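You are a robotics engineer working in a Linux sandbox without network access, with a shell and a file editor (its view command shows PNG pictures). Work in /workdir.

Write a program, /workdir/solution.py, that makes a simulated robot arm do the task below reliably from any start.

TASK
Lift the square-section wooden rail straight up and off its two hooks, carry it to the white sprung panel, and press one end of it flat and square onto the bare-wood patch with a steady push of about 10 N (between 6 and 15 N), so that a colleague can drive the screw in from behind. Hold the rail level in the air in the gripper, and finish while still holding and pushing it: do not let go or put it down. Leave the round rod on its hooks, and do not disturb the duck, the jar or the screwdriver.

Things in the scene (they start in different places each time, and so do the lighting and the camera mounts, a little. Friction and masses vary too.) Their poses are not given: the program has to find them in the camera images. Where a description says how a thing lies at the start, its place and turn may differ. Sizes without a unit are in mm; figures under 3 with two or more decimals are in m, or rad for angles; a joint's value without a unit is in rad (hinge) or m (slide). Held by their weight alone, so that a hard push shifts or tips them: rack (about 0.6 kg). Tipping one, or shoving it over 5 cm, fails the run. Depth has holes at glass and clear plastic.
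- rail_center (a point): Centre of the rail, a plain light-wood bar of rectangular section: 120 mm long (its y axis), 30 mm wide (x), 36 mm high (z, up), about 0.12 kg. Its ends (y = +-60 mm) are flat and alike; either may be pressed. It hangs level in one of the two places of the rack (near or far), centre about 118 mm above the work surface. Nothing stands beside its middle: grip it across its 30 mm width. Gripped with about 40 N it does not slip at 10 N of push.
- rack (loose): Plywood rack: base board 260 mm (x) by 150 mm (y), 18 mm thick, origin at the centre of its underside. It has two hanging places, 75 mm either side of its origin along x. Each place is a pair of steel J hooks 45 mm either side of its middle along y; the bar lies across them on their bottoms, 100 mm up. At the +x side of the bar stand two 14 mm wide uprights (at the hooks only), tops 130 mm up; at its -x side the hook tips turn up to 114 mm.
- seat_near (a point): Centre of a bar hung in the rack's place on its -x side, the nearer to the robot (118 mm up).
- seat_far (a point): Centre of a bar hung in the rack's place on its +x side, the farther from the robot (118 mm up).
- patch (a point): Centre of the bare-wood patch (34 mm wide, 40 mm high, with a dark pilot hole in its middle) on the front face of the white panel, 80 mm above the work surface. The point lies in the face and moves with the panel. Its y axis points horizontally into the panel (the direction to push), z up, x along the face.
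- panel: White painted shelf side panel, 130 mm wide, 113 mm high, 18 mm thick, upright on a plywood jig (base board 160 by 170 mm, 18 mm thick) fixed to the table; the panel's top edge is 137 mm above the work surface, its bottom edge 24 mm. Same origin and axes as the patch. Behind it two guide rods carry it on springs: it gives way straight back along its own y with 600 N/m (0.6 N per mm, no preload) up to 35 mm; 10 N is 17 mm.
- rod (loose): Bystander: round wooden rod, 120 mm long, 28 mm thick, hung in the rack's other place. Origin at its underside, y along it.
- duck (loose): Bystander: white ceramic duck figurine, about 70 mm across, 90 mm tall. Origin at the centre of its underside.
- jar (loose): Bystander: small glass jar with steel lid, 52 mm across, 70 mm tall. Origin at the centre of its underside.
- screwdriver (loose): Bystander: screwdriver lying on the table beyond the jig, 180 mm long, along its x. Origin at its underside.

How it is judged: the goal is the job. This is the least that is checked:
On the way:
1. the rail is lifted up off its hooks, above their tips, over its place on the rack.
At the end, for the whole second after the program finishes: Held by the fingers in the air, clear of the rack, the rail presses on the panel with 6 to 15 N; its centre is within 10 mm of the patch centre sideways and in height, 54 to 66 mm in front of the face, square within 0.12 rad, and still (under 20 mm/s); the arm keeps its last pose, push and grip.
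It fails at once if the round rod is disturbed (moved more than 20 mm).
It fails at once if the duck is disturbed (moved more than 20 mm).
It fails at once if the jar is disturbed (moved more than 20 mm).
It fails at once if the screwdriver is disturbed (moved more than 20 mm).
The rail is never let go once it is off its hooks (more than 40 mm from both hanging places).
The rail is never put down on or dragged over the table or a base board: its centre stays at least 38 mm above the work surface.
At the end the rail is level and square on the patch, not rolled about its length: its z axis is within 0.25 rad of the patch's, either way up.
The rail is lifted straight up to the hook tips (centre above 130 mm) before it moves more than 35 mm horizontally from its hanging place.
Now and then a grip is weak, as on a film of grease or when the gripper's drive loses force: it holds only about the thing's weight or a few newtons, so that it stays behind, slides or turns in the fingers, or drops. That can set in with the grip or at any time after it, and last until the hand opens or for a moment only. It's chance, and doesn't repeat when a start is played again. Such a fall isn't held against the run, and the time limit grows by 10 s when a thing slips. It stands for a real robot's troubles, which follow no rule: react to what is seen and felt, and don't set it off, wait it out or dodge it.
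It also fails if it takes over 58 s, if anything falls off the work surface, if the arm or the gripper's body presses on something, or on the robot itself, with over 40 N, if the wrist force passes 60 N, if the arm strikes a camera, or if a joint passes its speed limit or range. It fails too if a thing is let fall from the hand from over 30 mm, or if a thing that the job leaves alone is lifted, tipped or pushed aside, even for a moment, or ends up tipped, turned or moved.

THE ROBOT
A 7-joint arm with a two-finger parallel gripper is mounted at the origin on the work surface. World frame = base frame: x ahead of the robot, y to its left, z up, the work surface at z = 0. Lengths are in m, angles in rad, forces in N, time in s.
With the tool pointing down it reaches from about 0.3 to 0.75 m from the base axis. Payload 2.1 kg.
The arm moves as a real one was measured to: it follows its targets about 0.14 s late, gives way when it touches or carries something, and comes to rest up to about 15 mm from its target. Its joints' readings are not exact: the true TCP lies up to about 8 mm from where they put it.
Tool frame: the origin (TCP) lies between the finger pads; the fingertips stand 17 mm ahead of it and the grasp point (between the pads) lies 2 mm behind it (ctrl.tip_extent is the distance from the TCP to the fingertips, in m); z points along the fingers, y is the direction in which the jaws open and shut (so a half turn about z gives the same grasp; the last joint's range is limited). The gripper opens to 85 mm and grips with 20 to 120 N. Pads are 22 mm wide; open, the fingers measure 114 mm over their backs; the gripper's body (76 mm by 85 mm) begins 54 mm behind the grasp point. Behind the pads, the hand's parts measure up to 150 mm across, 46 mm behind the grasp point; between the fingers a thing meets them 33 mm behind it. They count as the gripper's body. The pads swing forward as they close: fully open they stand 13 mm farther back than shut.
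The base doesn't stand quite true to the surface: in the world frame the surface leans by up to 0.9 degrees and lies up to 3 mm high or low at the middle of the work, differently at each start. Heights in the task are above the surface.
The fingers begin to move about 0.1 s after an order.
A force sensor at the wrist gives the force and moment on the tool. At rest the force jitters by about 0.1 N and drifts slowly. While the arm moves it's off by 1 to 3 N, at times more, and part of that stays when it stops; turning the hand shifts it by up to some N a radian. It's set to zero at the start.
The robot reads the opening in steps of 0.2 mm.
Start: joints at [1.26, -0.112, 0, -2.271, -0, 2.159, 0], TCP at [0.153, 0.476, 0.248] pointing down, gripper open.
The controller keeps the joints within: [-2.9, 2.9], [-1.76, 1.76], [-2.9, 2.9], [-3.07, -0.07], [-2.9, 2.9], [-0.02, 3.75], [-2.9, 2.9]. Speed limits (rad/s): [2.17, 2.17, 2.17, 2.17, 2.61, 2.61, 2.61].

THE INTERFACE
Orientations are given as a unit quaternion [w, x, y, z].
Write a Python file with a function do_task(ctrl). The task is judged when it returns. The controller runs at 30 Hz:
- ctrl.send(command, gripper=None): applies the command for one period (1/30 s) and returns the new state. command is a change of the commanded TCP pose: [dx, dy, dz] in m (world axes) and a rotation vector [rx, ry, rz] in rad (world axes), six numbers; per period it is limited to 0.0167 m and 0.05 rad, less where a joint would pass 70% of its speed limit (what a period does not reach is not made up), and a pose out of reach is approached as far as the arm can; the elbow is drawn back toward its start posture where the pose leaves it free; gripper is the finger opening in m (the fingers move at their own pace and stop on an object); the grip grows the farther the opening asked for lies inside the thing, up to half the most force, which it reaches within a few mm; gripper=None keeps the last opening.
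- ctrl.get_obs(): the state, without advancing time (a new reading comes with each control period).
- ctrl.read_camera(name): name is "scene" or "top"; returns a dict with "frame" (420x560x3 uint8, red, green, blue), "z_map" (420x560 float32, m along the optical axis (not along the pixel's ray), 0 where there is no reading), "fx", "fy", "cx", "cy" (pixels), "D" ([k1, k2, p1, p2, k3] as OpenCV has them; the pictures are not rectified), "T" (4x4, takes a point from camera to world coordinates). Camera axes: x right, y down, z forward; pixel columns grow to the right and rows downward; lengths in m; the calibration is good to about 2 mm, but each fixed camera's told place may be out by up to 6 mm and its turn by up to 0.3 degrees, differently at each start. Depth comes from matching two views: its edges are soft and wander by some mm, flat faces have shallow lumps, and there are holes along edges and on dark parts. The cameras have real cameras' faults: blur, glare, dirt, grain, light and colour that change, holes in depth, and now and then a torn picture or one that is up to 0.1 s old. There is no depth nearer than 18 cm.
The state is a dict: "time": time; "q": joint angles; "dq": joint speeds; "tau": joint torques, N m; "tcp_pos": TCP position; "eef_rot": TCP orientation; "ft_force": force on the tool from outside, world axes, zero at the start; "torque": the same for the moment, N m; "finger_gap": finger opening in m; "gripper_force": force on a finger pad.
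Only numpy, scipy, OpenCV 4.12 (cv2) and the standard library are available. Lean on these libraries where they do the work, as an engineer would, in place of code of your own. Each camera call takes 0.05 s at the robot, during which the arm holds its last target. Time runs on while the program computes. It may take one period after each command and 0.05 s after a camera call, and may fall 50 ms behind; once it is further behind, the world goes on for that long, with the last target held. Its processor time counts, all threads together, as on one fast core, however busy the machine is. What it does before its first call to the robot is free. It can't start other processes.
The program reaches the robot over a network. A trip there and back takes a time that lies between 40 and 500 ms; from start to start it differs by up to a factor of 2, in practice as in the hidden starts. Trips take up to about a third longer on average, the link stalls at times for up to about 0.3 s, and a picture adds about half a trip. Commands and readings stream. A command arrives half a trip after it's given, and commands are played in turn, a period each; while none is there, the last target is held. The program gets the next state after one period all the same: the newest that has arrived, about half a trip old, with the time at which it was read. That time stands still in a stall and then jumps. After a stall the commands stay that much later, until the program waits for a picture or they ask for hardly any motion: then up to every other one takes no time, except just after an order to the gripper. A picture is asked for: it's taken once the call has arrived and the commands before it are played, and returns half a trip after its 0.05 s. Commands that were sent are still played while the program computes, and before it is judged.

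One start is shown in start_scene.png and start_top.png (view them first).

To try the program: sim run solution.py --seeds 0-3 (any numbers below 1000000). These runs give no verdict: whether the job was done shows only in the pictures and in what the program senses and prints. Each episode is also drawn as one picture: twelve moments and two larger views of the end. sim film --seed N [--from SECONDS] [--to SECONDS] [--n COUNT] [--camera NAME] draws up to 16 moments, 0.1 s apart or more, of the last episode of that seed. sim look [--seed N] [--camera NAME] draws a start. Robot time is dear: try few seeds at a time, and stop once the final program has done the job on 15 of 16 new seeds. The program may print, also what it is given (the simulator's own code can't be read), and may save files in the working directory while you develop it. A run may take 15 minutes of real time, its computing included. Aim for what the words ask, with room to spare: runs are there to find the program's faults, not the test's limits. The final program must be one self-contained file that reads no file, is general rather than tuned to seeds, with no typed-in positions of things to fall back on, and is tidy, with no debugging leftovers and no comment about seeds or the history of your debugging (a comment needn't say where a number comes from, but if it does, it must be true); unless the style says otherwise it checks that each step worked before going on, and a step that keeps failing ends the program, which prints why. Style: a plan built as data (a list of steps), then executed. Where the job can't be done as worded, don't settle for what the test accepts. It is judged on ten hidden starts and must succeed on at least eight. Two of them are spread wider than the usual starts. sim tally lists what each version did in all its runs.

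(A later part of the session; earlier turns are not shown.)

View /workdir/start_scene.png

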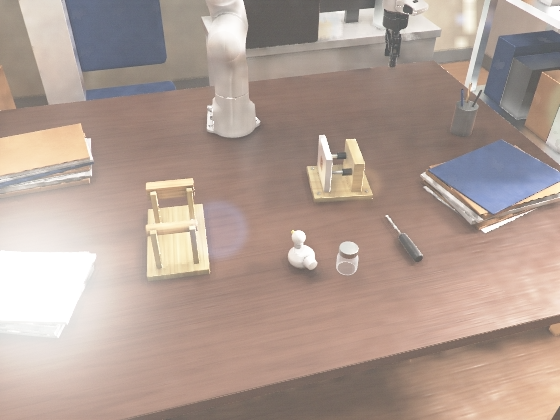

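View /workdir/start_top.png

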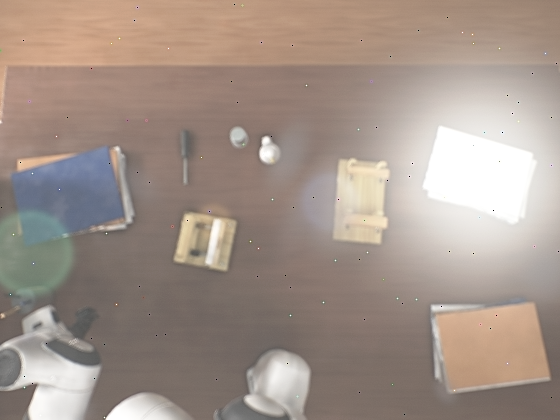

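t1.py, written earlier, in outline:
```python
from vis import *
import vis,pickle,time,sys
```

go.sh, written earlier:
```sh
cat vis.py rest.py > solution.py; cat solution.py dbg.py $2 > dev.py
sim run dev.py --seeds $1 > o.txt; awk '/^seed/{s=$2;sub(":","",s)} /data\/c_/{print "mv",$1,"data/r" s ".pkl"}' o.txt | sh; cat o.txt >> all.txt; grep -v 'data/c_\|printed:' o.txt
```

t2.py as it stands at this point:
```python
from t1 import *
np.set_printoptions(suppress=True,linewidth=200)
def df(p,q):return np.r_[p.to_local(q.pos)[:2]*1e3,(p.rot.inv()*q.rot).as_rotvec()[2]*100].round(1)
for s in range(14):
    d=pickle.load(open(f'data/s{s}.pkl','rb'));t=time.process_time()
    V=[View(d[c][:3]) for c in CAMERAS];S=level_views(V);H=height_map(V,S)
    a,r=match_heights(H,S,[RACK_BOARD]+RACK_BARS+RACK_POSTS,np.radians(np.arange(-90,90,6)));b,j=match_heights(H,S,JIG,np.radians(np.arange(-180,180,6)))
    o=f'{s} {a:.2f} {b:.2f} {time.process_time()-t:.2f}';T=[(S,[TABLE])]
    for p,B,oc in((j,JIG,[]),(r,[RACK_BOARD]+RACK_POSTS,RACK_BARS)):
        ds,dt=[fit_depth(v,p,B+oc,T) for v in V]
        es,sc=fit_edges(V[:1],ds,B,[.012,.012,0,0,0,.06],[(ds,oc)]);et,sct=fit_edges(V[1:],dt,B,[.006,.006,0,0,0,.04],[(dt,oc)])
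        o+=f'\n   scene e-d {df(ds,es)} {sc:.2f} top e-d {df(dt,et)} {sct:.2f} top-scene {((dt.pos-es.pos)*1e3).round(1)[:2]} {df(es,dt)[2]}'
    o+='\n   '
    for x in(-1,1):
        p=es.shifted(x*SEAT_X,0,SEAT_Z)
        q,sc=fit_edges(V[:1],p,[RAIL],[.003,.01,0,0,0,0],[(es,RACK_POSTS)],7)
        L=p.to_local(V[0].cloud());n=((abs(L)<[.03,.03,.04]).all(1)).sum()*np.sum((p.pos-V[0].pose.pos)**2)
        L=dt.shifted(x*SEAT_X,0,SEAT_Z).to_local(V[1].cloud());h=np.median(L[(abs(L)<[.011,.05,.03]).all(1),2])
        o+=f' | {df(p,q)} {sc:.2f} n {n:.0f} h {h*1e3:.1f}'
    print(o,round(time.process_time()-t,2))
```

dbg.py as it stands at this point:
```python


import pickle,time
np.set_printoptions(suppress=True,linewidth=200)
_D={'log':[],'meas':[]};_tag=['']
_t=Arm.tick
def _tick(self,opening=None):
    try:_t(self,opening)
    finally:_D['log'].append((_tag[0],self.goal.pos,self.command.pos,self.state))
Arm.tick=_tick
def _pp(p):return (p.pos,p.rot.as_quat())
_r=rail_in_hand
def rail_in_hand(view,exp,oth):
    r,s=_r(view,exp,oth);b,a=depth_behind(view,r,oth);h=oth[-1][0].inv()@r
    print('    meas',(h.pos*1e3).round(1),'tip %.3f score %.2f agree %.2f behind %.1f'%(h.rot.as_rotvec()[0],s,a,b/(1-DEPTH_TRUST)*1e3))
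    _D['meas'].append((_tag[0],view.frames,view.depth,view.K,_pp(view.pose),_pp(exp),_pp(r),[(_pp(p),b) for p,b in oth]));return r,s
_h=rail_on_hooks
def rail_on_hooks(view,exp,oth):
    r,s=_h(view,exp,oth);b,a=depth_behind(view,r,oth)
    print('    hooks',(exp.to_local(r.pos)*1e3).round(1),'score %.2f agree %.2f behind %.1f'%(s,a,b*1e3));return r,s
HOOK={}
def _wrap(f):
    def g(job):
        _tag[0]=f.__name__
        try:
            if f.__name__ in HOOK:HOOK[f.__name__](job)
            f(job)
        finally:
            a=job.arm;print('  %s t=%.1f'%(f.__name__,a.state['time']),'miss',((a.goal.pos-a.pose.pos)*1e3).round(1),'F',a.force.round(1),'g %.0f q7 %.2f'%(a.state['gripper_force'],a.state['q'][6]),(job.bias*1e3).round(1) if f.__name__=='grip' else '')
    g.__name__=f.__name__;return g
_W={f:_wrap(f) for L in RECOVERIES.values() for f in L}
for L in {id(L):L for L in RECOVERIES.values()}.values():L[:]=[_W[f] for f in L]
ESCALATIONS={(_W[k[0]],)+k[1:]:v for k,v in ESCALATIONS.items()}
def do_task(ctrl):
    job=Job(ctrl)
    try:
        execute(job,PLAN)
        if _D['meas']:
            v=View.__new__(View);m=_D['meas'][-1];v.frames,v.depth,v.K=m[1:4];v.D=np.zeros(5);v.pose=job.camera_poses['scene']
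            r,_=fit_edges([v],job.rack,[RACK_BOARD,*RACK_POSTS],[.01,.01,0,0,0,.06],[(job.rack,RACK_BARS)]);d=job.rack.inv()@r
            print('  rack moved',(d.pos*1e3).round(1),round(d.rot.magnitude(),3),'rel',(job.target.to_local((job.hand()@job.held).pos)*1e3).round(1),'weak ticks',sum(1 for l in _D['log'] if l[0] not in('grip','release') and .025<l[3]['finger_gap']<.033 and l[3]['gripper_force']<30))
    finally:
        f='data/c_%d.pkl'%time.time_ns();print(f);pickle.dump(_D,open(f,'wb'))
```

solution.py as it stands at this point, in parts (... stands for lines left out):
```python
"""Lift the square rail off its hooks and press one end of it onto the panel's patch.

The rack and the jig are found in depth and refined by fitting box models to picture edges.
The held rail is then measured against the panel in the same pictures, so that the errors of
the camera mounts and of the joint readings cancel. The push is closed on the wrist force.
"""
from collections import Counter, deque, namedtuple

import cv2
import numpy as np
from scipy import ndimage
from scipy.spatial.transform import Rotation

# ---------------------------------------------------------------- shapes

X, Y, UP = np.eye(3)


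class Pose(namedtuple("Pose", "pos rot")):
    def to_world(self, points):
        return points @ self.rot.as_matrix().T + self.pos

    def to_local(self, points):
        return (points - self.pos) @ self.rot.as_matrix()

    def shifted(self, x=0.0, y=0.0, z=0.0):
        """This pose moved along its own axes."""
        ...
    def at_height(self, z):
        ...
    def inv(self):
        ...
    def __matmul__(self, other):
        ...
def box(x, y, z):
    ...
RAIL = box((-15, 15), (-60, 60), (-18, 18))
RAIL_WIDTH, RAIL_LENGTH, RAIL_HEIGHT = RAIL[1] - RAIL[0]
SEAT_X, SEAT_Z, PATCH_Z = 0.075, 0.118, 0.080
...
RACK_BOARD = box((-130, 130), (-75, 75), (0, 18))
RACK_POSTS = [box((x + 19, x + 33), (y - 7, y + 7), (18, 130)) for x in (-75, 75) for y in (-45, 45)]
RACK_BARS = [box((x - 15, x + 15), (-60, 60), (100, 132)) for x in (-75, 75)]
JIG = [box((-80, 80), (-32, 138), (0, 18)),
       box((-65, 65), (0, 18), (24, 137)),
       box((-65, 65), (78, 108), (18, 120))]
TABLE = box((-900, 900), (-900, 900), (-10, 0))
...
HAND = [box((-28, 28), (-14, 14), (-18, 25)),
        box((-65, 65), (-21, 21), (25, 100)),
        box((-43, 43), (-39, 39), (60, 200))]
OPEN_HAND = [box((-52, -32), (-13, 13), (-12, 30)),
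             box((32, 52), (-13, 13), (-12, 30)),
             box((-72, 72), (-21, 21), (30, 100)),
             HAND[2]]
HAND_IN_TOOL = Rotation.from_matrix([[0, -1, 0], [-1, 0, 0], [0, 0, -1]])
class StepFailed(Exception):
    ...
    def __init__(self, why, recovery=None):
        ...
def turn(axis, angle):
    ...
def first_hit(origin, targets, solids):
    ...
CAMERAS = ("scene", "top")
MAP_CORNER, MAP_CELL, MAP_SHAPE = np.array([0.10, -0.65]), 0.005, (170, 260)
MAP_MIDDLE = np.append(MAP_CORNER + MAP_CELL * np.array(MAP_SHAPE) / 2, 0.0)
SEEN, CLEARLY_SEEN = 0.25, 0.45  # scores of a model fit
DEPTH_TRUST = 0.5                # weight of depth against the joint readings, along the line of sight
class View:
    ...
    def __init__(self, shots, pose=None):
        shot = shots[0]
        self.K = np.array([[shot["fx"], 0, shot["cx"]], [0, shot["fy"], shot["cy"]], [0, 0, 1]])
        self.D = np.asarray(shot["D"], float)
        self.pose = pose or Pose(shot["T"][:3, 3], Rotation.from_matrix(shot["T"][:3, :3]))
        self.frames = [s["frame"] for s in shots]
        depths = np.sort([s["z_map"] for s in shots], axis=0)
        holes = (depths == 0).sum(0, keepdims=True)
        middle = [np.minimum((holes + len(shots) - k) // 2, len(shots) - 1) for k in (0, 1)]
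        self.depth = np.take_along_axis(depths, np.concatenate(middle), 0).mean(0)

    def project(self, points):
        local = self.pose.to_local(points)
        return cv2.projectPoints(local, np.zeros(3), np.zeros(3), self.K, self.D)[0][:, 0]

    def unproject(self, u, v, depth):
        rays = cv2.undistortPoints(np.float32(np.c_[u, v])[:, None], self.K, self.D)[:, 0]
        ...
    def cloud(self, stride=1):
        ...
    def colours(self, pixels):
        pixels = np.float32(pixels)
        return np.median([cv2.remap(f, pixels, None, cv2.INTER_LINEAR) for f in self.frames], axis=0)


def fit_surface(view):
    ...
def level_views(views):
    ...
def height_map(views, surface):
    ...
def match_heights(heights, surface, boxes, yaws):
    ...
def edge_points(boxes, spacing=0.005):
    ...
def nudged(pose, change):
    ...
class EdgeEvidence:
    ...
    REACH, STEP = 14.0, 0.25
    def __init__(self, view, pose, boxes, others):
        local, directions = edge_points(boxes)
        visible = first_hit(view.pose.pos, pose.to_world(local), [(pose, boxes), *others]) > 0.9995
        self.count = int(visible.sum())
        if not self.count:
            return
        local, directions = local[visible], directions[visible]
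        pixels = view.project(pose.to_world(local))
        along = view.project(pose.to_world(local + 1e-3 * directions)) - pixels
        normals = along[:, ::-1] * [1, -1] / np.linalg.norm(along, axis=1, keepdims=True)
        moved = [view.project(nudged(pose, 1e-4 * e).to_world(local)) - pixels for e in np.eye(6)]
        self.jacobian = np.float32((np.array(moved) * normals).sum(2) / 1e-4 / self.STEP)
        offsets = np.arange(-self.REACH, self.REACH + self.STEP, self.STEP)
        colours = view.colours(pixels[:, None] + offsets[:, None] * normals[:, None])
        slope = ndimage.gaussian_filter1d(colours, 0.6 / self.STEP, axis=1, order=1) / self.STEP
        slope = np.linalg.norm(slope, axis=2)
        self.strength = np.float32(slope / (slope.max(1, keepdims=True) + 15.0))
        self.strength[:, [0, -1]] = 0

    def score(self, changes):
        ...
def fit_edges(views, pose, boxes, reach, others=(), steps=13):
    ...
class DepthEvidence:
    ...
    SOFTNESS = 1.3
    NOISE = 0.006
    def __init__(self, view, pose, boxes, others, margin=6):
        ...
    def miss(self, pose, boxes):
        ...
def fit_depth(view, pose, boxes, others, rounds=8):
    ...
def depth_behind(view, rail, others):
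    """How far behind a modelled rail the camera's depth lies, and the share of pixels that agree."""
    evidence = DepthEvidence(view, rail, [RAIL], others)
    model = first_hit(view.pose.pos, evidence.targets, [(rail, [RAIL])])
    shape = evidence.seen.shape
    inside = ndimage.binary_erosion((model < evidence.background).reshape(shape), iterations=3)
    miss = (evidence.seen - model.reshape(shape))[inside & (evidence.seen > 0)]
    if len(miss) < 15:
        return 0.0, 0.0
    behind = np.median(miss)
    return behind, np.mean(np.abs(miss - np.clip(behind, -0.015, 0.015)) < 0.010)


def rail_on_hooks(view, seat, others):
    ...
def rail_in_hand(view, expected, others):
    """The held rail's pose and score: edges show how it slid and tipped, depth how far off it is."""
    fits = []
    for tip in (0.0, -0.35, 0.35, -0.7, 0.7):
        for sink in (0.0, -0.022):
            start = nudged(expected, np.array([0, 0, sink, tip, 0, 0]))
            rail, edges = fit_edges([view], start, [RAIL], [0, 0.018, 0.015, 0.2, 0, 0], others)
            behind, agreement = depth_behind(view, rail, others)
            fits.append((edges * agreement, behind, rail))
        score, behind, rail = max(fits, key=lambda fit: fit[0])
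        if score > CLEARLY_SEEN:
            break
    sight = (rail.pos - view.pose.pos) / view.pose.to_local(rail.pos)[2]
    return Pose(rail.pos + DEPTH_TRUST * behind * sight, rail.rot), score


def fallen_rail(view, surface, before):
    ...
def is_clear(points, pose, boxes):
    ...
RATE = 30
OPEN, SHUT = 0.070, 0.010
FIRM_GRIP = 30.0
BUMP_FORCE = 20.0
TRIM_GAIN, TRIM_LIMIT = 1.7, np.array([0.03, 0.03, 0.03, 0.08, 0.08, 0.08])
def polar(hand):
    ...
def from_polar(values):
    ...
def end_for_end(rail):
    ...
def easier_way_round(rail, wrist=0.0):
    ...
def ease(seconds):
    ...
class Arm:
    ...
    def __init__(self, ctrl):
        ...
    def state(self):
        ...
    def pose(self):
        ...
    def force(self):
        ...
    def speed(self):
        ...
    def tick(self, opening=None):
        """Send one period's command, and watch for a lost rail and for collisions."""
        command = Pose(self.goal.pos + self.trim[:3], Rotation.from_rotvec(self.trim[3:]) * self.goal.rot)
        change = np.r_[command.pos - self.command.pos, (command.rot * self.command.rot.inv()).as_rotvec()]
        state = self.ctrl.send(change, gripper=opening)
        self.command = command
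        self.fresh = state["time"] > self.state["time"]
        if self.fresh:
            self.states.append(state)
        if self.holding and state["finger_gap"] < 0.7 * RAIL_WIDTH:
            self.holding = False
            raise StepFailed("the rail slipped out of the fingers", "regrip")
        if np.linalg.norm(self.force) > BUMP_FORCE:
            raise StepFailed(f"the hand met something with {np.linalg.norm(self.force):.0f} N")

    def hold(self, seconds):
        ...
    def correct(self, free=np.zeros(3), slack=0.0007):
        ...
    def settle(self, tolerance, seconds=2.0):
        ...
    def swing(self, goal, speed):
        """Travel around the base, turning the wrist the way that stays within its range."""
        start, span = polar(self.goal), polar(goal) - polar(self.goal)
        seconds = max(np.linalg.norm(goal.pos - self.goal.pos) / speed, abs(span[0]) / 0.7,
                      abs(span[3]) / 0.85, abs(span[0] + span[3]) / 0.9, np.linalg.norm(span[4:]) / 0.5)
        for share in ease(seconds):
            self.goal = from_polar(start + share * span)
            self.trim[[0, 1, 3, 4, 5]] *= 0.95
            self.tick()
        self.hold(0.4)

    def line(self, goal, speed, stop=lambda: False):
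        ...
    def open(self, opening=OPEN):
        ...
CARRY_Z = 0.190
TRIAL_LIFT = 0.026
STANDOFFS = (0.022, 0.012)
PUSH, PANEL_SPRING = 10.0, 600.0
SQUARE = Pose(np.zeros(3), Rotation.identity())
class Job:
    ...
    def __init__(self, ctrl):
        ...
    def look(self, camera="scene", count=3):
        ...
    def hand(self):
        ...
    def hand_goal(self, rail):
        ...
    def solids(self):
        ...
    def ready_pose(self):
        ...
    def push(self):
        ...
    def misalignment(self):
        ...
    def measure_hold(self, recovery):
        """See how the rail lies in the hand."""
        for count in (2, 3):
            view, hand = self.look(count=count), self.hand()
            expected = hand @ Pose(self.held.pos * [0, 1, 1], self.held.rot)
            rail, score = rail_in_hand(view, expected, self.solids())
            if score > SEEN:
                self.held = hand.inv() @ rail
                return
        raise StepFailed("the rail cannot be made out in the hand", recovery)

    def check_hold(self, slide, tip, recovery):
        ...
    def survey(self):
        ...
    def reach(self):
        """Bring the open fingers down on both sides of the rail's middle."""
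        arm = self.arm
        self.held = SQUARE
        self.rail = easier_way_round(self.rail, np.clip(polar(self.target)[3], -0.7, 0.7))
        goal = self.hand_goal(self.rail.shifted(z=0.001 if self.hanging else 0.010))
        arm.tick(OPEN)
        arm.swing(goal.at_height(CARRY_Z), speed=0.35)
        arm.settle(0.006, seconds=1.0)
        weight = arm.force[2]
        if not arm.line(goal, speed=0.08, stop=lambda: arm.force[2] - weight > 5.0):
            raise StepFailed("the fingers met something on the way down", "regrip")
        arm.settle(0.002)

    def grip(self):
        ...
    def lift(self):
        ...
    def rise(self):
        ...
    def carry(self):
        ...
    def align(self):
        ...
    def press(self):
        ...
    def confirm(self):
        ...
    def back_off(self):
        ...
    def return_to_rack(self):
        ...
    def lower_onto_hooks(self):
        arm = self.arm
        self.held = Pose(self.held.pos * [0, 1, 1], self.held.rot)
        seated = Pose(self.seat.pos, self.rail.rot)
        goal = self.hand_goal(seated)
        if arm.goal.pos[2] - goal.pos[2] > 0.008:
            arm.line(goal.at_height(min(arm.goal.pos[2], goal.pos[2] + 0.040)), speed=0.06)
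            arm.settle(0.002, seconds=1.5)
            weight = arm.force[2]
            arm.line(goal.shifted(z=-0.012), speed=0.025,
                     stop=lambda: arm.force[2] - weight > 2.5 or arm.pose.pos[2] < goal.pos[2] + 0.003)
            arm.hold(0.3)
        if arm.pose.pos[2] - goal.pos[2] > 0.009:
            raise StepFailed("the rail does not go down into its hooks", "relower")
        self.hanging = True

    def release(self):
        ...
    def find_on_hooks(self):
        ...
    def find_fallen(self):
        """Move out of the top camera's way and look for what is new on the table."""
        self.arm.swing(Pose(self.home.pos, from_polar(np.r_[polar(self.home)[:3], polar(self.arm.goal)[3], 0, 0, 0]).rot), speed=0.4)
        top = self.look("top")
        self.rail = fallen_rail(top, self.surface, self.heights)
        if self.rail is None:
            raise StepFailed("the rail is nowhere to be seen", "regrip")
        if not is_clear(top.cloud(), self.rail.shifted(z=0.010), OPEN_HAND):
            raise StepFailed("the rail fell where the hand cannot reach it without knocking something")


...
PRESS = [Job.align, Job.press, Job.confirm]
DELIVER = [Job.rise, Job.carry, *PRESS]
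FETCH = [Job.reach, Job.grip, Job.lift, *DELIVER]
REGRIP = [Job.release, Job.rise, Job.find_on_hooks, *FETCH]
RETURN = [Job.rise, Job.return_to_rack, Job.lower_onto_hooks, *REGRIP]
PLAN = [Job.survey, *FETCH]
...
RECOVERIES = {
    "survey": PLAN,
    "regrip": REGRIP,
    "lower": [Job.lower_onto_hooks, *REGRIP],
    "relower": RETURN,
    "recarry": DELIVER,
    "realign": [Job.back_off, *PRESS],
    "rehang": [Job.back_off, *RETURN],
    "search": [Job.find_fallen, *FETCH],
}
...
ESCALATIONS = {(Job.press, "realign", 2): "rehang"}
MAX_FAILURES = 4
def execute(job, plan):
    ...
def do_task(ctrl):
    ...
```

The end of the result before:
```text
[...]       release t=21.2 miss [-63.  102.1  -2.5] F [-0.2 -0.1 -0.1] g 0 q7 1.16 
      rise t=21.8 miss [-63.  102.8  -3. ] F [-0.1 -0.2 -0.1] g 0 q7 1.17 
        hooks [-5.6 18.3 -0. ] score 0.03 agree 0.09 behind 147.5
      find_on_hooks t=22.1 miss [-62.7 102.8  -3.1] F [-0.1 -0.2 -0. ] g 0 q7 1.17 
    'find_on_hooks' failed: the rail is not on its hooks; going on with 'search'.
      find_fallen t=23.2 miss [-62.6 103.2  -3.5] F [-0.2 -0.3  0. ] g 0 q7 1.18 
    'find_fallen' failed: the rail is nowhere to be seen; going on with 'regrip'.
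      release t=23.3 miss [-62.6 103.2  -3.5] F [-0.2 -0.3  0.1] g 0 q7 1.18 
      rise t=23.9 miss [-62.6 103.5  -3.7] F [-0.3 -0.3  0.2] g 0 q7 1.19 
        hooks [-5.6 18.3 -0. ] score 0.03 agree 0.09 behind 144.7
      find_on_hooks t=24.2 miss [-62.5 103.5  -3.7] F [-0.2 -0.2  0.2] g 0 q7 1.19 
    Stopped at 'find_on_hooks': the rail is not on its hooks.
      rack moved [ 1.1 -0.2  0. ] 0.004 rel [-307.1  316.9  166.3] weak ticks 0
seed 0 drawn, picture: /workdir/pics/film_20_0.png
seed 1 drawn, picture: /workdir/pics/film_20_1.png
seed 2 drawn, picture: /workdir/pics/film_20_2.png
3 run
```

```bash
cd /workdir; cat > t4.py <<'E'
import sys,pickle
from solution import *
from t1 import draw
np.set_printoptions(suppress=True,linewidth=200)
P=lambda p:Pose(p[0],Rotation.from_quat(p[1]))
def load(s):
    for m in pickle.load(open(f'data/r{s}.pkl','rb'))['meas']:
        v=View.__new__(View);v.frames,v.depth,v.K=m[1:4];v.D=np.zeros(5);v.pose=P(m[4])
        yield m[0],v,P(m[5]),P(m[6]),[(P(p),b) for p,b in m[7]]
if __name__=='__main__':
  A=[];B=[]
  for s in sys.argv[1:]:
    for tag,v,e,r,o in load(s):
        A.append(draw(v,[(r,[RAIL])],e.pos,4,45,o));cv2.putText(A[-1],f'{s} {tag}',(5,20),0,.6,(0,255,0),2)
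        z=v.pose.to_local(e.pos)[2];h=cv2.applyColorMap(np.uint8(np.clip((v.depth-z+.06)/.16,0,1)*255),cv2.COLORMAP_TURBO);h[v.depth==0]=0;v.frames=[h[...,::-1].copy()];B.append(draw(v,[(r,[RAIL])],e.pos,4,45,o))
  while len(A)%5:A.append(A[0]*0);B.append(A[0]*0)
  cv2.imwrite('d.png',np.vstack([np.hstack(L[i:i+5]) for i in range(0,len(A),5) for L in(A,B)]))
E
python3 t4.py 1 2
```

View /workdir/d.png

View /workdir/pics/film_20_2.png

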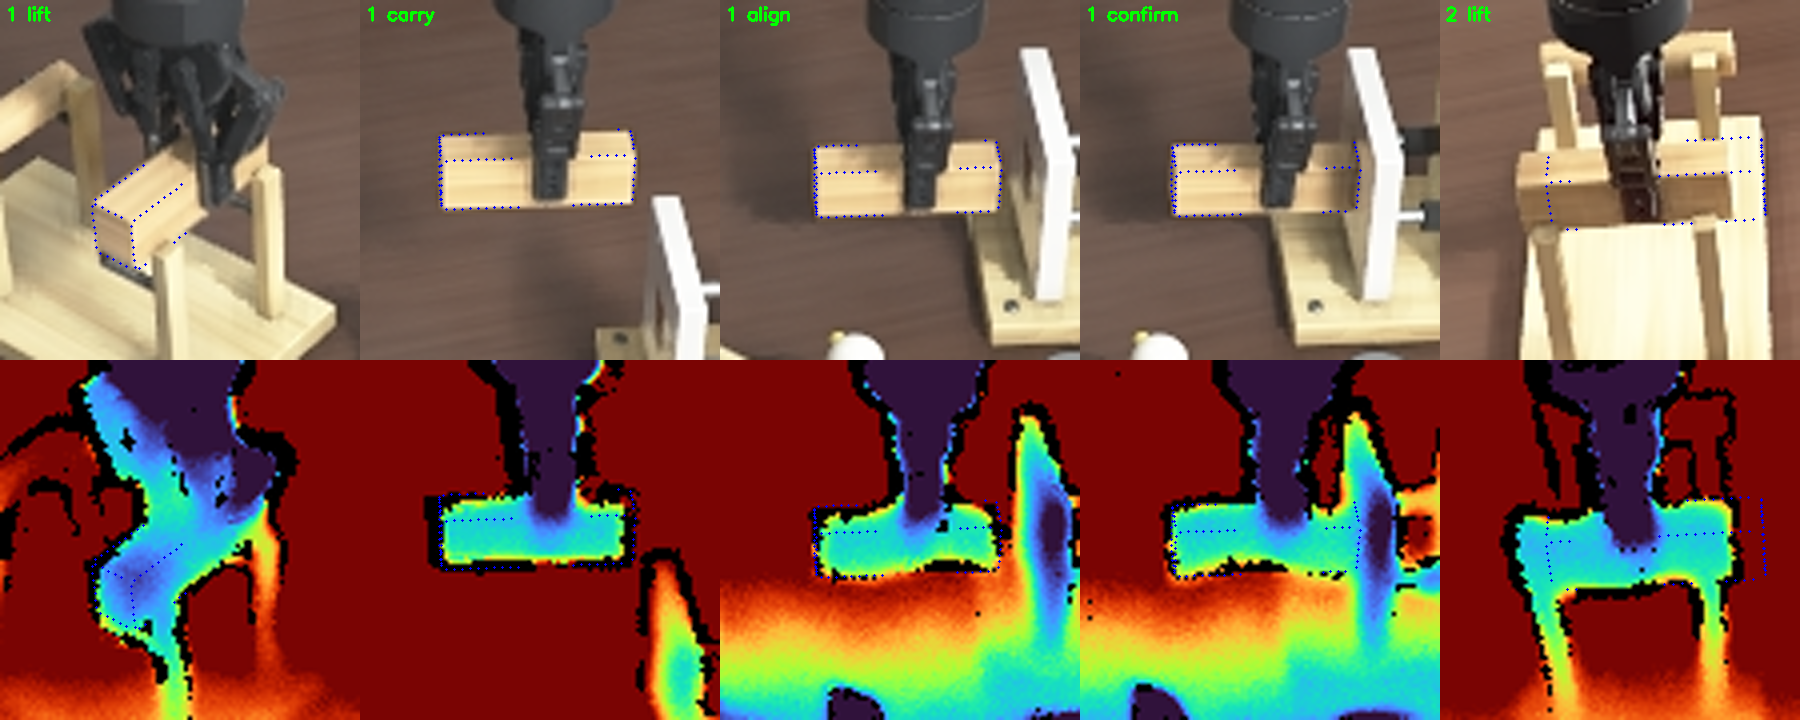

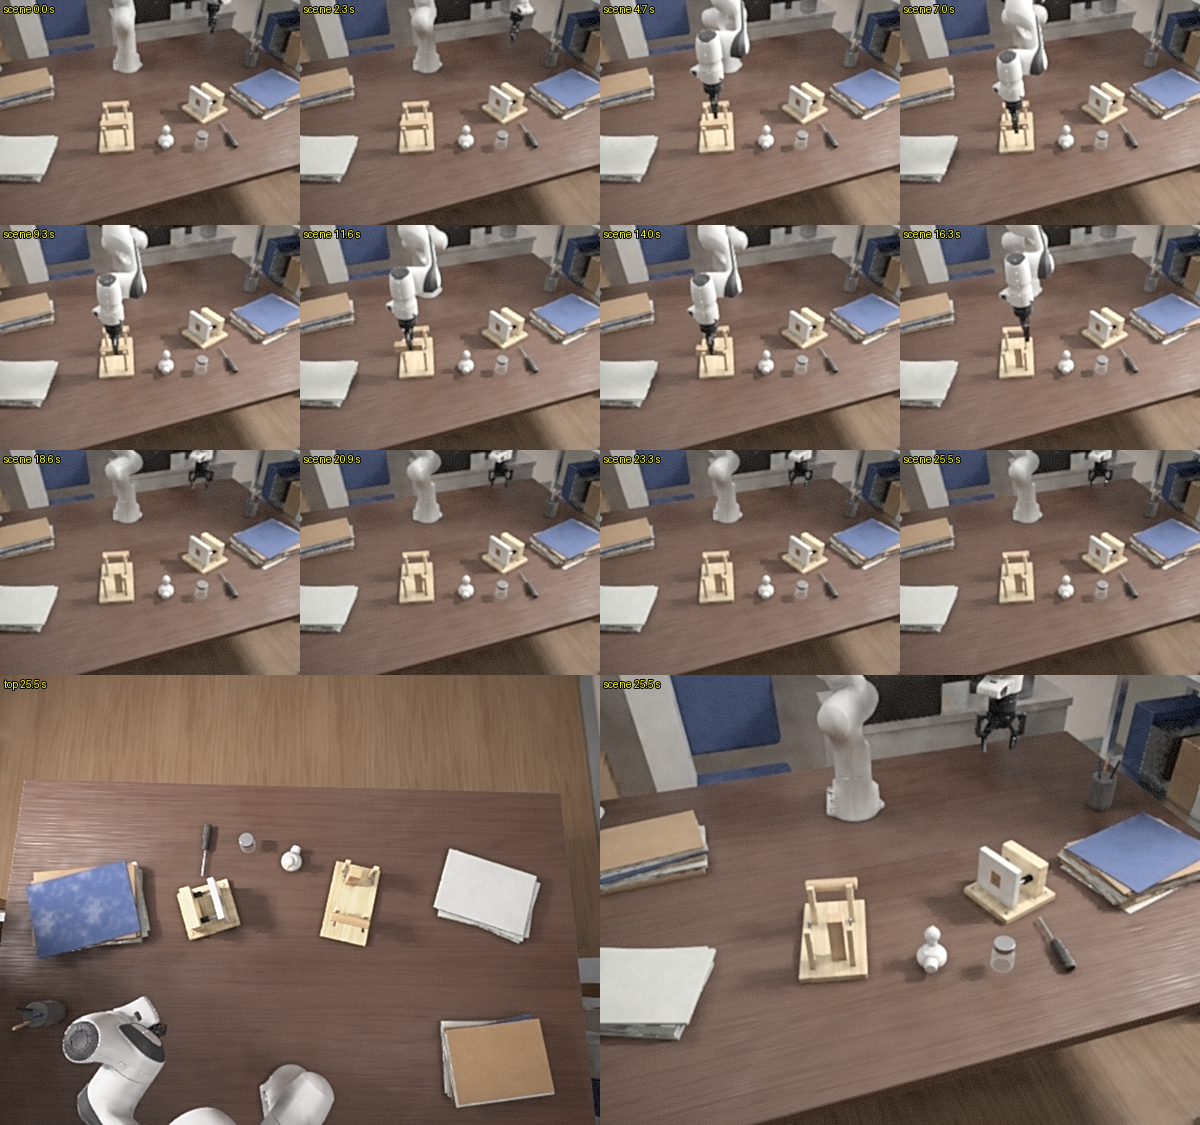

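```bash
cd /workdir; python3 - <<'E'
s=open('vis.py').read()
s=s.replace('''        self.depth = np.take_along_axis(depths, np.concatenate(middle), 0).mean(0)
''','''        self.depth = np.take_along_axis(depths, np.concatenate(middle), 0).mean(0)

    @cached_property
    def nearest(self):
        """The least depth around each pixel, over the width that depth edges wander; 0 if unknown."""
        least = ndimage.minimum_filter(np.where(self.depth > 0, self.depth, np.inf), 9)
        return np.nan_to_num(least, posinf=0.0)
''').replace("namedtuple\n\n","namedtuple\nfrom functools import cached_property\n\n",1)
a=s.index("        colours = view.colours(");b=s.index("    def score")
s=s[:a]+'''        across = np.float32(pixels[:, None] + offsets[:, None] * normals[:, None])
        slope = ndimage.gaussian_filter1d(view.colours(across), 0.6 / self.STEP, axis=1, order=1) / self.STEP
        slope = np.linalg.norm(slope, axis=2)
        strength = slope / (slope.max(1, keepdims=True) + 15.0)
        # An edge counts against the model where the camera sees right past it.
        nearest = cv2.remap(view.nearest, across, None, cv2.INTER_NEAREST)
        strength[nearest > view.pose.to_local(pose.to_world(local))[:, 2:] + 0.04] = -0.3
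        strength[:, [0, -1]] = 0
        # Points that crowd together in the picture share one vote.
        votes = 1 / np.exp(-0.5 * cdist(pixels, pixels, "sqeuclidean") / 1.5 ** 2).sum(1)
        self.strength = np.float32(strength * (votes / votes.mean())[:, None])

'''+s[b:]
s=s.replace("        pixels = np.float32(pixels)\n","").replace("from scipy.spatial.t","from scipy.spatial.distance import cdist\nfrom scipy.spatial.t")
open('vis.py','w').write(s)
s=open('rest.py').read()
s=s.replace('''        state = self.ctrl.send(change, gripper=opening)
        self.command = command
''','''        change /= max(1.0, np.linalg.norm(change[:3]) / MAX_STEP, np.linalg.norm(change[3:]) / MAX_TURN)
        state = self.ctrl.send(change, gripper=opening)
        self.command = Pose(self.command.pos + change[:3], Rotation.from_rotvec(change[3:]) * self.command.rot)
''').replace("RATE = 30\n","RATE = 30\nMAX_STEP, MAX_TURN = 0.0165, 0.049\n")
s=s.replace('''        seconds = max(np.linalg.norm(goal.pos - self.goal.pos) / speed, abs(span[0]) / 0.7,
                      abs(span[3]) / 0.85, abs''','''        length = np.linalg.norm([span[0] * (start[1] + span[1] / 2), span[1], span[2]])
        seconds = max(length / speed, abs(span[0]) / 0.7, abs(span[3]) / 0.85,
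                      abs''').replace("speed=0.35","speed=0.3").replace("speed=0.4)","speed=0.3)")
open('rest.py','w').write(s)
E
cat vis.py rest.py > solution.py
cat > t5.py <<'E'
from t4 import *
import solution as S
def stats(v,r,o):
    ev=DepthEvidence(v,r,[RAIL],o);model=first_hit(v.pose.pos,ev.targets,[(r,[RAIL])]);sh=ev.seen.shape;out=[]
    for it in(2,3,4,5):
        ins=ndimage.binary_erosion((model<ev.background).reshape(sh),iterations=it)&(ev.seen>0);m=(ev.seen-model.reshape(sh))[ins]
        out+=[np.median(m)*1e3,np.percentile(m,30)*1e3]
    return np.array(out)
class C:
    def __init__(s,d):s.d=d;s.i=0
    def get_obs(s):return s.d['obs']
    def send(s,*a,**k):return s.d['obs']
    def read_camera(s,n):s.i+=1;return s.d[n][s.i%4]
R=[]
for s in range(14):
    j=Job(C(pickle.load(open(f'data/s{s}.pkl','rb'))));j.survey();v=j.look();R.append(stats(v,j.rail,j.solids()))
    print(s,(j.seat.to_local(j.rail.pos)*1e3).round(1),round(rail_on_hooks(v,j.seat,j.solids())[1],2),j.standoff,R[-1].round(1))
print(np.mean(R,0).round(1),np.std(R,0).round(1))
for s in(1,2):
    for tag,v,e,r,o in load(s):
        r,sc=rail_in_hand(v,e,o);print(s,tag,(o[-1][0].to_local(r.pos)*1e3).round(1),round(sc,2),stats(v,r,o).round(1))
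E
python3 t5.py
```

```text
0 [0.4 5.7 0. ] 0.53 0.022 [3.3 1.4 2.9 1.  2.6 0.9 2.4 0.8]
1 [ 0.9 -5.7 -0. ] 0.54 0.022 [ 1.4 -0.8  1.1 -1.1  0.8 -1.2  0.6 -1.3]
2 [-0.4  1.   0. ] 0.47 0.022 [3.6 0.8 3.4 0.7 3.1 0.4 3.  0.2]
3 [-1.2 -3.6  0. ] 0.58 0.022 [2.3 0.4 1.9 0.2 1.5 0.1 1.2 0. ]
4 [-1.7  2.   0. ] 0.46 0.022 [3.3 0.9 3.1 0.8 2.6 0.6 2.4 0.5]
5 [-1.7 -1.3  0. ] 0.57 0.022 [-0.1 -2.3 -0.6 -2.7 -0.5 -2.6 -0.2 -2.1]
6 [-0.2  1.3  0. ] 0.52 0.022 [ 2.9  0.5  1.8 -0.3  0.8 -0.7  0.3 -1.2]
7 [-0.4 -0.7 -0. ] 0.52 0.022 [3.  0.9 2.5 0.6 2.2 0.5 2.2 0.6]
8 [-2.4  0.   0. ] 0.48 0.022 [ 1.4 -1.7  0.7 -1.9  0.5 -1.8  0.7 -1.2]
9 [-0.1  5.   0. ] 0.53 0.022 [3.2 1.3 2.5 0.9 2.  0.6 2.  0.7]
10 [0.4 6.  0. ] 0.55 0.022 [3.3 0.7 2.8 0.3 2.4 0.  2.4 0.1]
11 [ 0.5  5.3 -0. ] 0.6 0.022 [ 2.5 -0.   1.8 -0.4  1.4 -0.5  1.6 -0.3]
12 [0.4 3.6 0. ] 0.37 0.022 [ 2.5 -0.6  2.1 -0.8  1.4 -1.1  1.  -1.4]
13 [-1.3  5.3  0. ] 0.52 0.022 [3.7 1.9 3.3 1.8 3.1 1.7 3.  1.7]
[ 2.6  0.2  2.1 -0.1  1.7 -0.2  1.6 -0.2] [1.  1.1 1.1 1.2 1.  1.1 1.  1. ]
1 lift [-0.7  1.6 -3. ] 0.45 [ 2.  -0.8  1.4 -0.9  1.1 -1.1  0.9 -0.9]
1 carry [-6.4 -2.9  3.4] 0.58 [8.1 5.6 7.6 5.4 6.8 5.2 6.6 5.2]
1 align [-5.5 -2.3  3.4] 0.54 [7.6 3.9 6.8 3.  5.  2.7 3.8 2.5]
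1 confirm [-4.6 -2.1  3.8] 0.55 [6.  3.2 5.7 3.2 5.2 3.4 5.3 3.7]
2 lift [-0.9  0.3 -1.1] 0.59 [ 1.7  0.1  1.2  0.1  1.1 -0.1  1.2  0.2]
```

```bash
cd /workdir; python3 - <<'E'
import re
s=open('vis.py').read()
s=re.sub(r"DEPTH_TRUST = .*\n","",s);open('vis.py','w').write(s)
s=open('rest.py').read()
s=s.replace("DEPTH_TRUST * ","").replace("iterations=3","iterations=4").replace("behind = np.median(miss)","behind = np.percentile(miss, 30)  # soft edges pull the other readings toward the background").replace("-0.015, 0.015)) < 0.010","-0.02, 0.02)) < 0.012")
s=s.replace('''            expected = hand @ Pose(self.held.pos * [0, 1, 1], self.held.rot)
            rail, score = rail_in_hand(view, expected,''','''            rail, score = rail_in_hand(view, hand @ self.held,''')
s=s.replace("        self.held = Pose(self.held.pos * [0, 1, 1], self.held.rot)\n","")
open('rest.py','w').write(s)
E
sed -i 's|b/(1-DEPTH_TRUST)|b|' dbg.py; sh go.sh 2-7
```

```text
seed 2: ran (24.23 s, 0.49 s of it while the program computed)
  peaks (forces smoothed over 0.04 s; joint_speed as a share of its limit): {'wrist_N': 9.53, 'joint_speed': 0.26}
        hooks [-9.8  3.   0. ] score 0.16 agree 0.56 behind -4.1
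        hooks [-0.4  1.  -0. ] score 0.49 agree 0.96 behind 1.0
      survey t=0.8 miss [-0.  0.  0.] F [-0. -0.  0.] g 0 q7 0.00 
      reach t=7.5 miss [ 1.  -0.6 -1.2] F [-0.4  0.1  0. ] g 0 q7 1.42 
        hooks [ 4.  0. -0.] score 0.56 agree 1.00 behind 4.0
      grip t=9.6 miss [ 1.3 -1.  -0.3] F [-0.2 -0.1  0. ] g 60 q7 1.45 [ 5.4 -1.9 -1.3]
        meas [-0.3 -0.  -0.8] tip 0.013 score 0.60 agree 1.00 behind -0.0
      lift t=11.0 miss [-0.3 -0.1  1.7] F [-0.9  0.1 -1. ] g 59 q7 1.46 
      rise t=11.9 miss [ 2.  -0.4 -1.7] F [-0.  -0.1 -0.8] g 59 q7 1.46 
        meas [2.3 0.5 0.7] tip 0.024 score 0.47 agree 0.96 behind 0.2
      carry t=16.7 miss [ 0.4  0.8 -2.4] F [-0.4  0.  -1. ] g 59 q7 1.54 
        meas [ 3.6 -0.   0.8] tip -0.002 score 0.58 agree 0.95 behind 0.2
      align t=18.0 miss [-1.7  0.8 -0.2] F [-0.4 -0.2 -0.8] g 59 q7 1.54 
      press t=22.2 miss [-9.7 24.8  3. ] F [ 2.1 -9.4  0.2] g 60 q7 1.56 
        meas [3.7 0.2 1. ] tip 0.031 score 0.49 agree 0.94 behind -0.0
    Holding the rail on the patch: 9.6 N, 2.9 mm off centre, 0.028 rad off square.
      confirm t=22.9 miss [-9.6 24.6  3. ] F [ 1.9 -9.6  0.1] g 60 q7 1.56 
      rack moved [-0.2 -0.2  0. ] 0.0 rel [ 1.2 17.1 -2.6] weak ticks 0
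seed 3: ran (23.42 s, 0.49 s of it while the program computed)
  peaks (forces smoothed over 0.04 s; joint_speed as a share of its limit): {'wrist_N': 9.34, 'joint_speed': 0.33}
        hooks [-9.3 -0.4 -0. ] score 0.08 agree 0.36 behind 6.0
        hooks [-0.4 -3.6  0. ] score 0.61 agree 0.99 behind -0.2
      survey t=0.7 miss [-0.  0. -0.] F [-0. -0. -0.] g 0 q7 -0.00 
      reach t=7.3 miss [ 0.6  0.5 -1. ] F [-0.1 -0.3 -0.3] g 0 q7 1.12 
        hooks [2.3 0.  0. ] score 0.59 agree 1.00 behind -0.5
      grip t=9.4 miss [ 1.   0.2 -0.5] F [-0.2 -0.3 -0.4] g 60 q7 1.15 [ 3.2  0.6 -1.5]
        meas [-0.6 -0.2 -0.5] tip -0.004 score 0.53 agree 1.00 behind 0.0
      lift t=10.7 miss [ 0.9 -0.2  2.3] F [-0.5 -0.4 -1.9] g 60 q7 1.16 
      rise t=11.6 miss [ 3.3 -0.9  0.4] F [-0.3 -0.2 -1.9] g 60 q7 1.16 
        meas [-1.5  0.1  0.8] tip 0.000 score 0.53 agree 0.96 behind 0.0
      carry t=16.2 miss [ 0.3  0.5 -1.2] F [-0.2 -0.4 -1.8] g 60 q7 2.00 
        meas [-3.4  0.2 -0.8] tip -0.004 score 0.51 agree 1.00 behind 0.0
      align t=17.1 miss [-0.8  0.7  0.3] F [-0.2 -0.1 -1.6] g 60 q7 2.00 
      press t=21.6 miss [ 3.7 26.2  0.4] F [-1.9 -9.5 -0.5] g 60 q7 2.05 
        meas [-4.6  0.5 -1.9] tip 0.013 score 0.49 agree 1.00 behind 0.0
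    Holding the rail on the patch: 9.5 N, 1.7 mm off centre, 0.014 rad off square.
      confirm t=22.1 miss [ 3.7 26.1  0.4] F [-1.8 -9.5 -0.4] g 60 q7 2.05 
      rack moved [ 0.4 -0.4  0. ] 0.0 rel [-0.8 15.4 -1.4] weak ticks 0
seed 4: ran (27.07 s, 0.53 s of it while the program computed)
  peaks (forces smoothed over 0.04 s; joint_speed as a share of its limit): {'wrist_N': 9.62, 'joint_speed': 0.29}
        hooks [-10.  -1.   0.] score 0.10 agree 0.40 behind 3.3
        hooks [-1.7  2.  -0. ] score 0.50 agree 0.98 behind 0.9
      survey t=0.9 miss [-0.  0. -0.] F [-0. -0. -0.] g 0 q7 0.00 
      reach t=8.5 miss [ 4.1 -0.7 -1.6] F [0.5 0.8 0.1] g 0 q7 1.13 
        hooks [-5.2 -1.7 -0. ] score 0.56 agree 0.92 behind 2.5
      grip t=10.8 miss [ 3.1 -0.8 -1.2] F [-0.   0.7  3.1] g 59 q7 1.15 [-2.7 -2.6 -2.1]
        meas [ 1.4  0.6 -0.7] tip 0.012 score 0.59 agree 0.98 behind 0.0
      lift t=12.8 miss [ 1.1 -0.4 -0. ] F [ 0.4  0.5 -1.1] g 59 q7 1.16 
      rise t=13.7 miss [ 0. -0. -5.] F [ 0.5  0.7 -0.9] g 59 q7 1.16 
        meas [2.2 0.1 2.5] tip 0.009 score 0.45 agree 0.94 behind -0.0
      carry t=20.0 miss [ 0.3 -0.3 -2.3] F [ 0.4  0.6 -0.7] g 59 q7 1.65 
        meas [2.  1.5 2.8] tip -0.003 score 0.53 agree 0.96 behind 0.0
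      align t=21.0 miss [-0.4  1.  -0. ] F [ 0.2  0.5 -0.9] g 59 q7 1.65 
      press t=25.1 miss [-9.  24.4  0.9] F [ 1.8 -8.9  0.2] g 59 q7 1.71 
        meas [-0.2  3.  -1.1] tip -0.026 score 0.47 agree 0.98 behind -0.5
    Holding the rail on the patch: 9.6 N, 5.0 mm off centre, 0.026 rad off square.
      confirm t=25.7 miss [-9.  24.2  0.9] F [ 1.8 -9.1  0.4] g 59 q7 1.71 
      rack moved [ 0.4 -0.2  0. ] 0.0 rel [-1.4 15.7 -4.8] weak ticks 0
seed 5: ran (28.15 s, 0.48 s of it while the program computed)
  peaks (forces smoothed over 0.04 s; joint_speed as a share of its limit): {'wrist_N': 9.41, 'joint_speed': 0.25}
        hooks [-1.7 -1.   0. ] score 0.56 agree 0.93 behind -2.1
        hooks [-10.    4.4  -0. ] score 0.10 agree 0.41 behind 2.8
      survey t=0.8 miss [-0. -0. -0.] F [0. 0. 0.] g 0 q7 -0.00 
      reach t=8.6 miss [ 0.7 -2.   0.2] F [ 0.5 -0.3 -0.1] g 0 q7 1.46 
        hooks [ 0. -0.  0.] score 0.47 agree 0.89 behind -0.5
      grip t=10.7 miss [ 0.6 -2.2  0.1] F [ 0.2 -0.4  0.4] g 59 q7 1.45 [ 0.7 -2.2 -0.9]
        meas [ 0.1 -0.4  0.4] tip -0.022 score 0.51 agree 0.88 behind 0.0
      lift t=12.1 miss [ 1.1 -0.5  0.8] F [ 0.  -0.6 -1. ] g 59 q7 1.46 
      rise t=13.0 miss [ 1.  -0.3 -1.1] F [ 0.3 -0.7 -1. ] g 59 q7 1.48 
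        meas [-0.9  0.5  4.7] tip -0.015 score 0.48 agree 0.96 behind 0.1
      carry t=18.2 miss [-0.7 -0.4 -1.2] F [ 0.3 -0.7 -0.9] g 59 q7 1.98 
        meas [-6.2  4.6 -2.3] tip -0.006 score 0.48 agree 0.98 behind -0.1
        meas [-4.6  4.4 -1.4] tip -0.006 score 0.51 agree 1.00 behind -0.0
      align t=21.7 miss [-1.4  0.2 -0.9] F [ 0.4 -0.6 -0.8] g 59 q7 1.98 
      press t=26.3 miss [ 1.8 30.7  1.2] F [-0.9 -9.9  0.3] g 59 q7 2.03 
        meas [-6.3  5.2 -1.5] tip 0.003 score 0.51 agree 0.97 behind -0.5
    Holding the rail on the patch: 9.5 N, 1.5 mm off centre, 0.007 rad off square.
      confirm t=26.8 miss [ 1.8 30.5  1.2] F [ -0.9 -10.    0.3] g 59 q7 2.03 
      rack moved [0.  0.2 0. ] 0.003 rel [-1.2 16.2 -0.9] weak ticks 0
seed 6: ran (25.75 s, 0.55 s of it while the program computed)
  peaks (forces smoothed over 0.04 s; joint_speed as a share of its limit): {'wrist_N': 9.21, 'joint_speed': 0.39}
        hooks [-0.5  1.   0. ] score 0.57 agree 1.00 behind -1.1
        hooks [-10.   -2.9   0. ] score 0.13 agree 0.44 behind 0.5
      survey t=0.7 miss [ 0. -0.  0.] F [-0. -0.  0.] g 0 q7 -0.00 
      reach t=7.2 miss [ 0.2 -0.3  0.5] F [-0.3 -0.7  0.1] g 0 q7 1.25 
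        hooks [4.8 0.4 0. ] score 0.38 agree 0.82 behind 5.2
      grip t=9.3 miss [-0.2  0.2  0.7] F [-0.4 -0.7  0.2] g 59 q7 1.25 [ 4.5  0.8 -0.4]
        meas [-1.  -0.9 -0.1] tip 0.004 score 0.45 agree 0.95 behind -0.0
      lift t=11.6 miss [-1.8 -0.7 -2.6] F [-0.4 -0.8 -1.1] g 59 q7 1.25 
      rise t=12.5 miss [ 2.3 -0.7 -5.4] F [-0.2 -0.7 -1. ] g 59 q7 1.25 
        meas [-7.2 -0.3 -0.2] tip 0.017 score 0.60 agree 1.00 behind -0.1
      carry t=17.3 miss [-0.1 -0.6  0.1] F [-0.5 -0.6 -1.2] g 59 q7 2.25 
        meas [-2.6  1.1  1.1] tip 0.026 score 0.54 agree 0.93 behind 0.0
      align t=19.6 miss [-0.5 -0.2  1.5] F [-0.2 -0.6 -1. ] g 59 q7 2.26 
      press t=23.8 miss [ 8.  29.3  2.7] F [-3.7 -9.3  0.6] g 59 q7 2.31 
        meas [-5.3  2.2 -0.5] tip 0.026 score 0.54 agree 0.97 behind 0.1
    Holding the rail on the patch: 9.5 N, 4.6 mm off centre, 0.013 rad off square.
      confirm t=24.4 miss [ 8.1 29.1  2.8] F [-3.5 -9.5  0.4] g 59 q7 2.31 
      rack moved [ 1.2 -0.2 -0. ] 0.008 rel [-0.9 15.  -4.5] weak ticks 0
seed 7: ran (25.47 s, 0.56 s of it while the program computed)
  peaks (forces smoothed over 0.04 s; joint_speed as a share of its limit): {'wrist_N': 9.34, 'joint_speed': 0.27}
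        hooks [-10.   3.   0.] score 0.08 agree 0.36 behind 4.3
        hooks [-0.4 -0.7 -0. ] score 0.55 agree 0.98 behind 0.3
      survey t=0.8 miss [-0. -0. -0.] F [-0. -0. -0.] g 0 q7 -0.00 
      reach t=7.6 miss [ 0.8 -0.9 -1.2] F [-0.5 -0.1  0.1] g 0 q7 1.46 
        hooks [-1.   0.4 -0. ] score 0.44 agree 0.97 behind 2.5
      grip t=9.7 miss [ 1.  -0.9 -0.7] F [-0.1 -0.3  0.1] g 59 q7 1.49 [ 0.  -0.1 -1.7]
        meas [-1.2 -0.4 -0.7] tip 0.004 score 0.46 agree 1.00 behind -0.0
      lift t=11.0 miss [1.  0.1 2.4] F [-0.6 -0.1 -1.2] g 59 q7 1.50 
      rise t=11.9 miss [ 3.3 -2.   6.7] F [-0.5  0.  -1.4] g 59 q7 1.50 
        meas [ 1.3 -0.5  0.8] tip 0.009 score 0.38 agree 0.94 behind 0.4
      carry t=18.5 miss [-0.6  0.1 -0.6] F [-0.4 -0.2 -1.2] g 59 q7 1.80 
        meas [1.9 1.5 0.7] tip 0.026 score 0.49 agree 0.99 behind -0.1
      align t=19.5 miss [-1.2 -0.6  1.1] F [-0.3 -0.3 -1.4] g 59 q7 1.83 
      press t=23.6 miss [-7.7 19.8  0. ] F [ 2.7 -9.1  0.1] g 59 q7 1.92 
        meas [3.8 0.1 2.3] tip 0.049 score 0.50 agree 1.00 behind 0.1
    Holding the rail on the patch: 9.5 N, 2.9 mm off centre, 0.017 rad off square.
      confirm t=24.1 miss [-7.7 19.7  0. ] F [ 2.7 -9.3  0.1] g 59 q7 1.92 
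      rack moved [-0.   0.2  0. ] 0.001 rel [ 2.3 13.8  1.8] weak ticks 0
seed 2 drawn, picture: /workdir/pics/film_26_2.png
seed 3 drawn, picture: /workdir/pics/film_26_3.png
seed 4 drawn, picture: /workdir/pics/film_26_4.png
seed 5 drawn, picture: /workdir/pics/film_26_5.png
seed 6 drawn, picture: /workdir/pics/film_26_6.png
seed 7 drawn, picture: /workdir/pics/film_26_7.png
6 run
```

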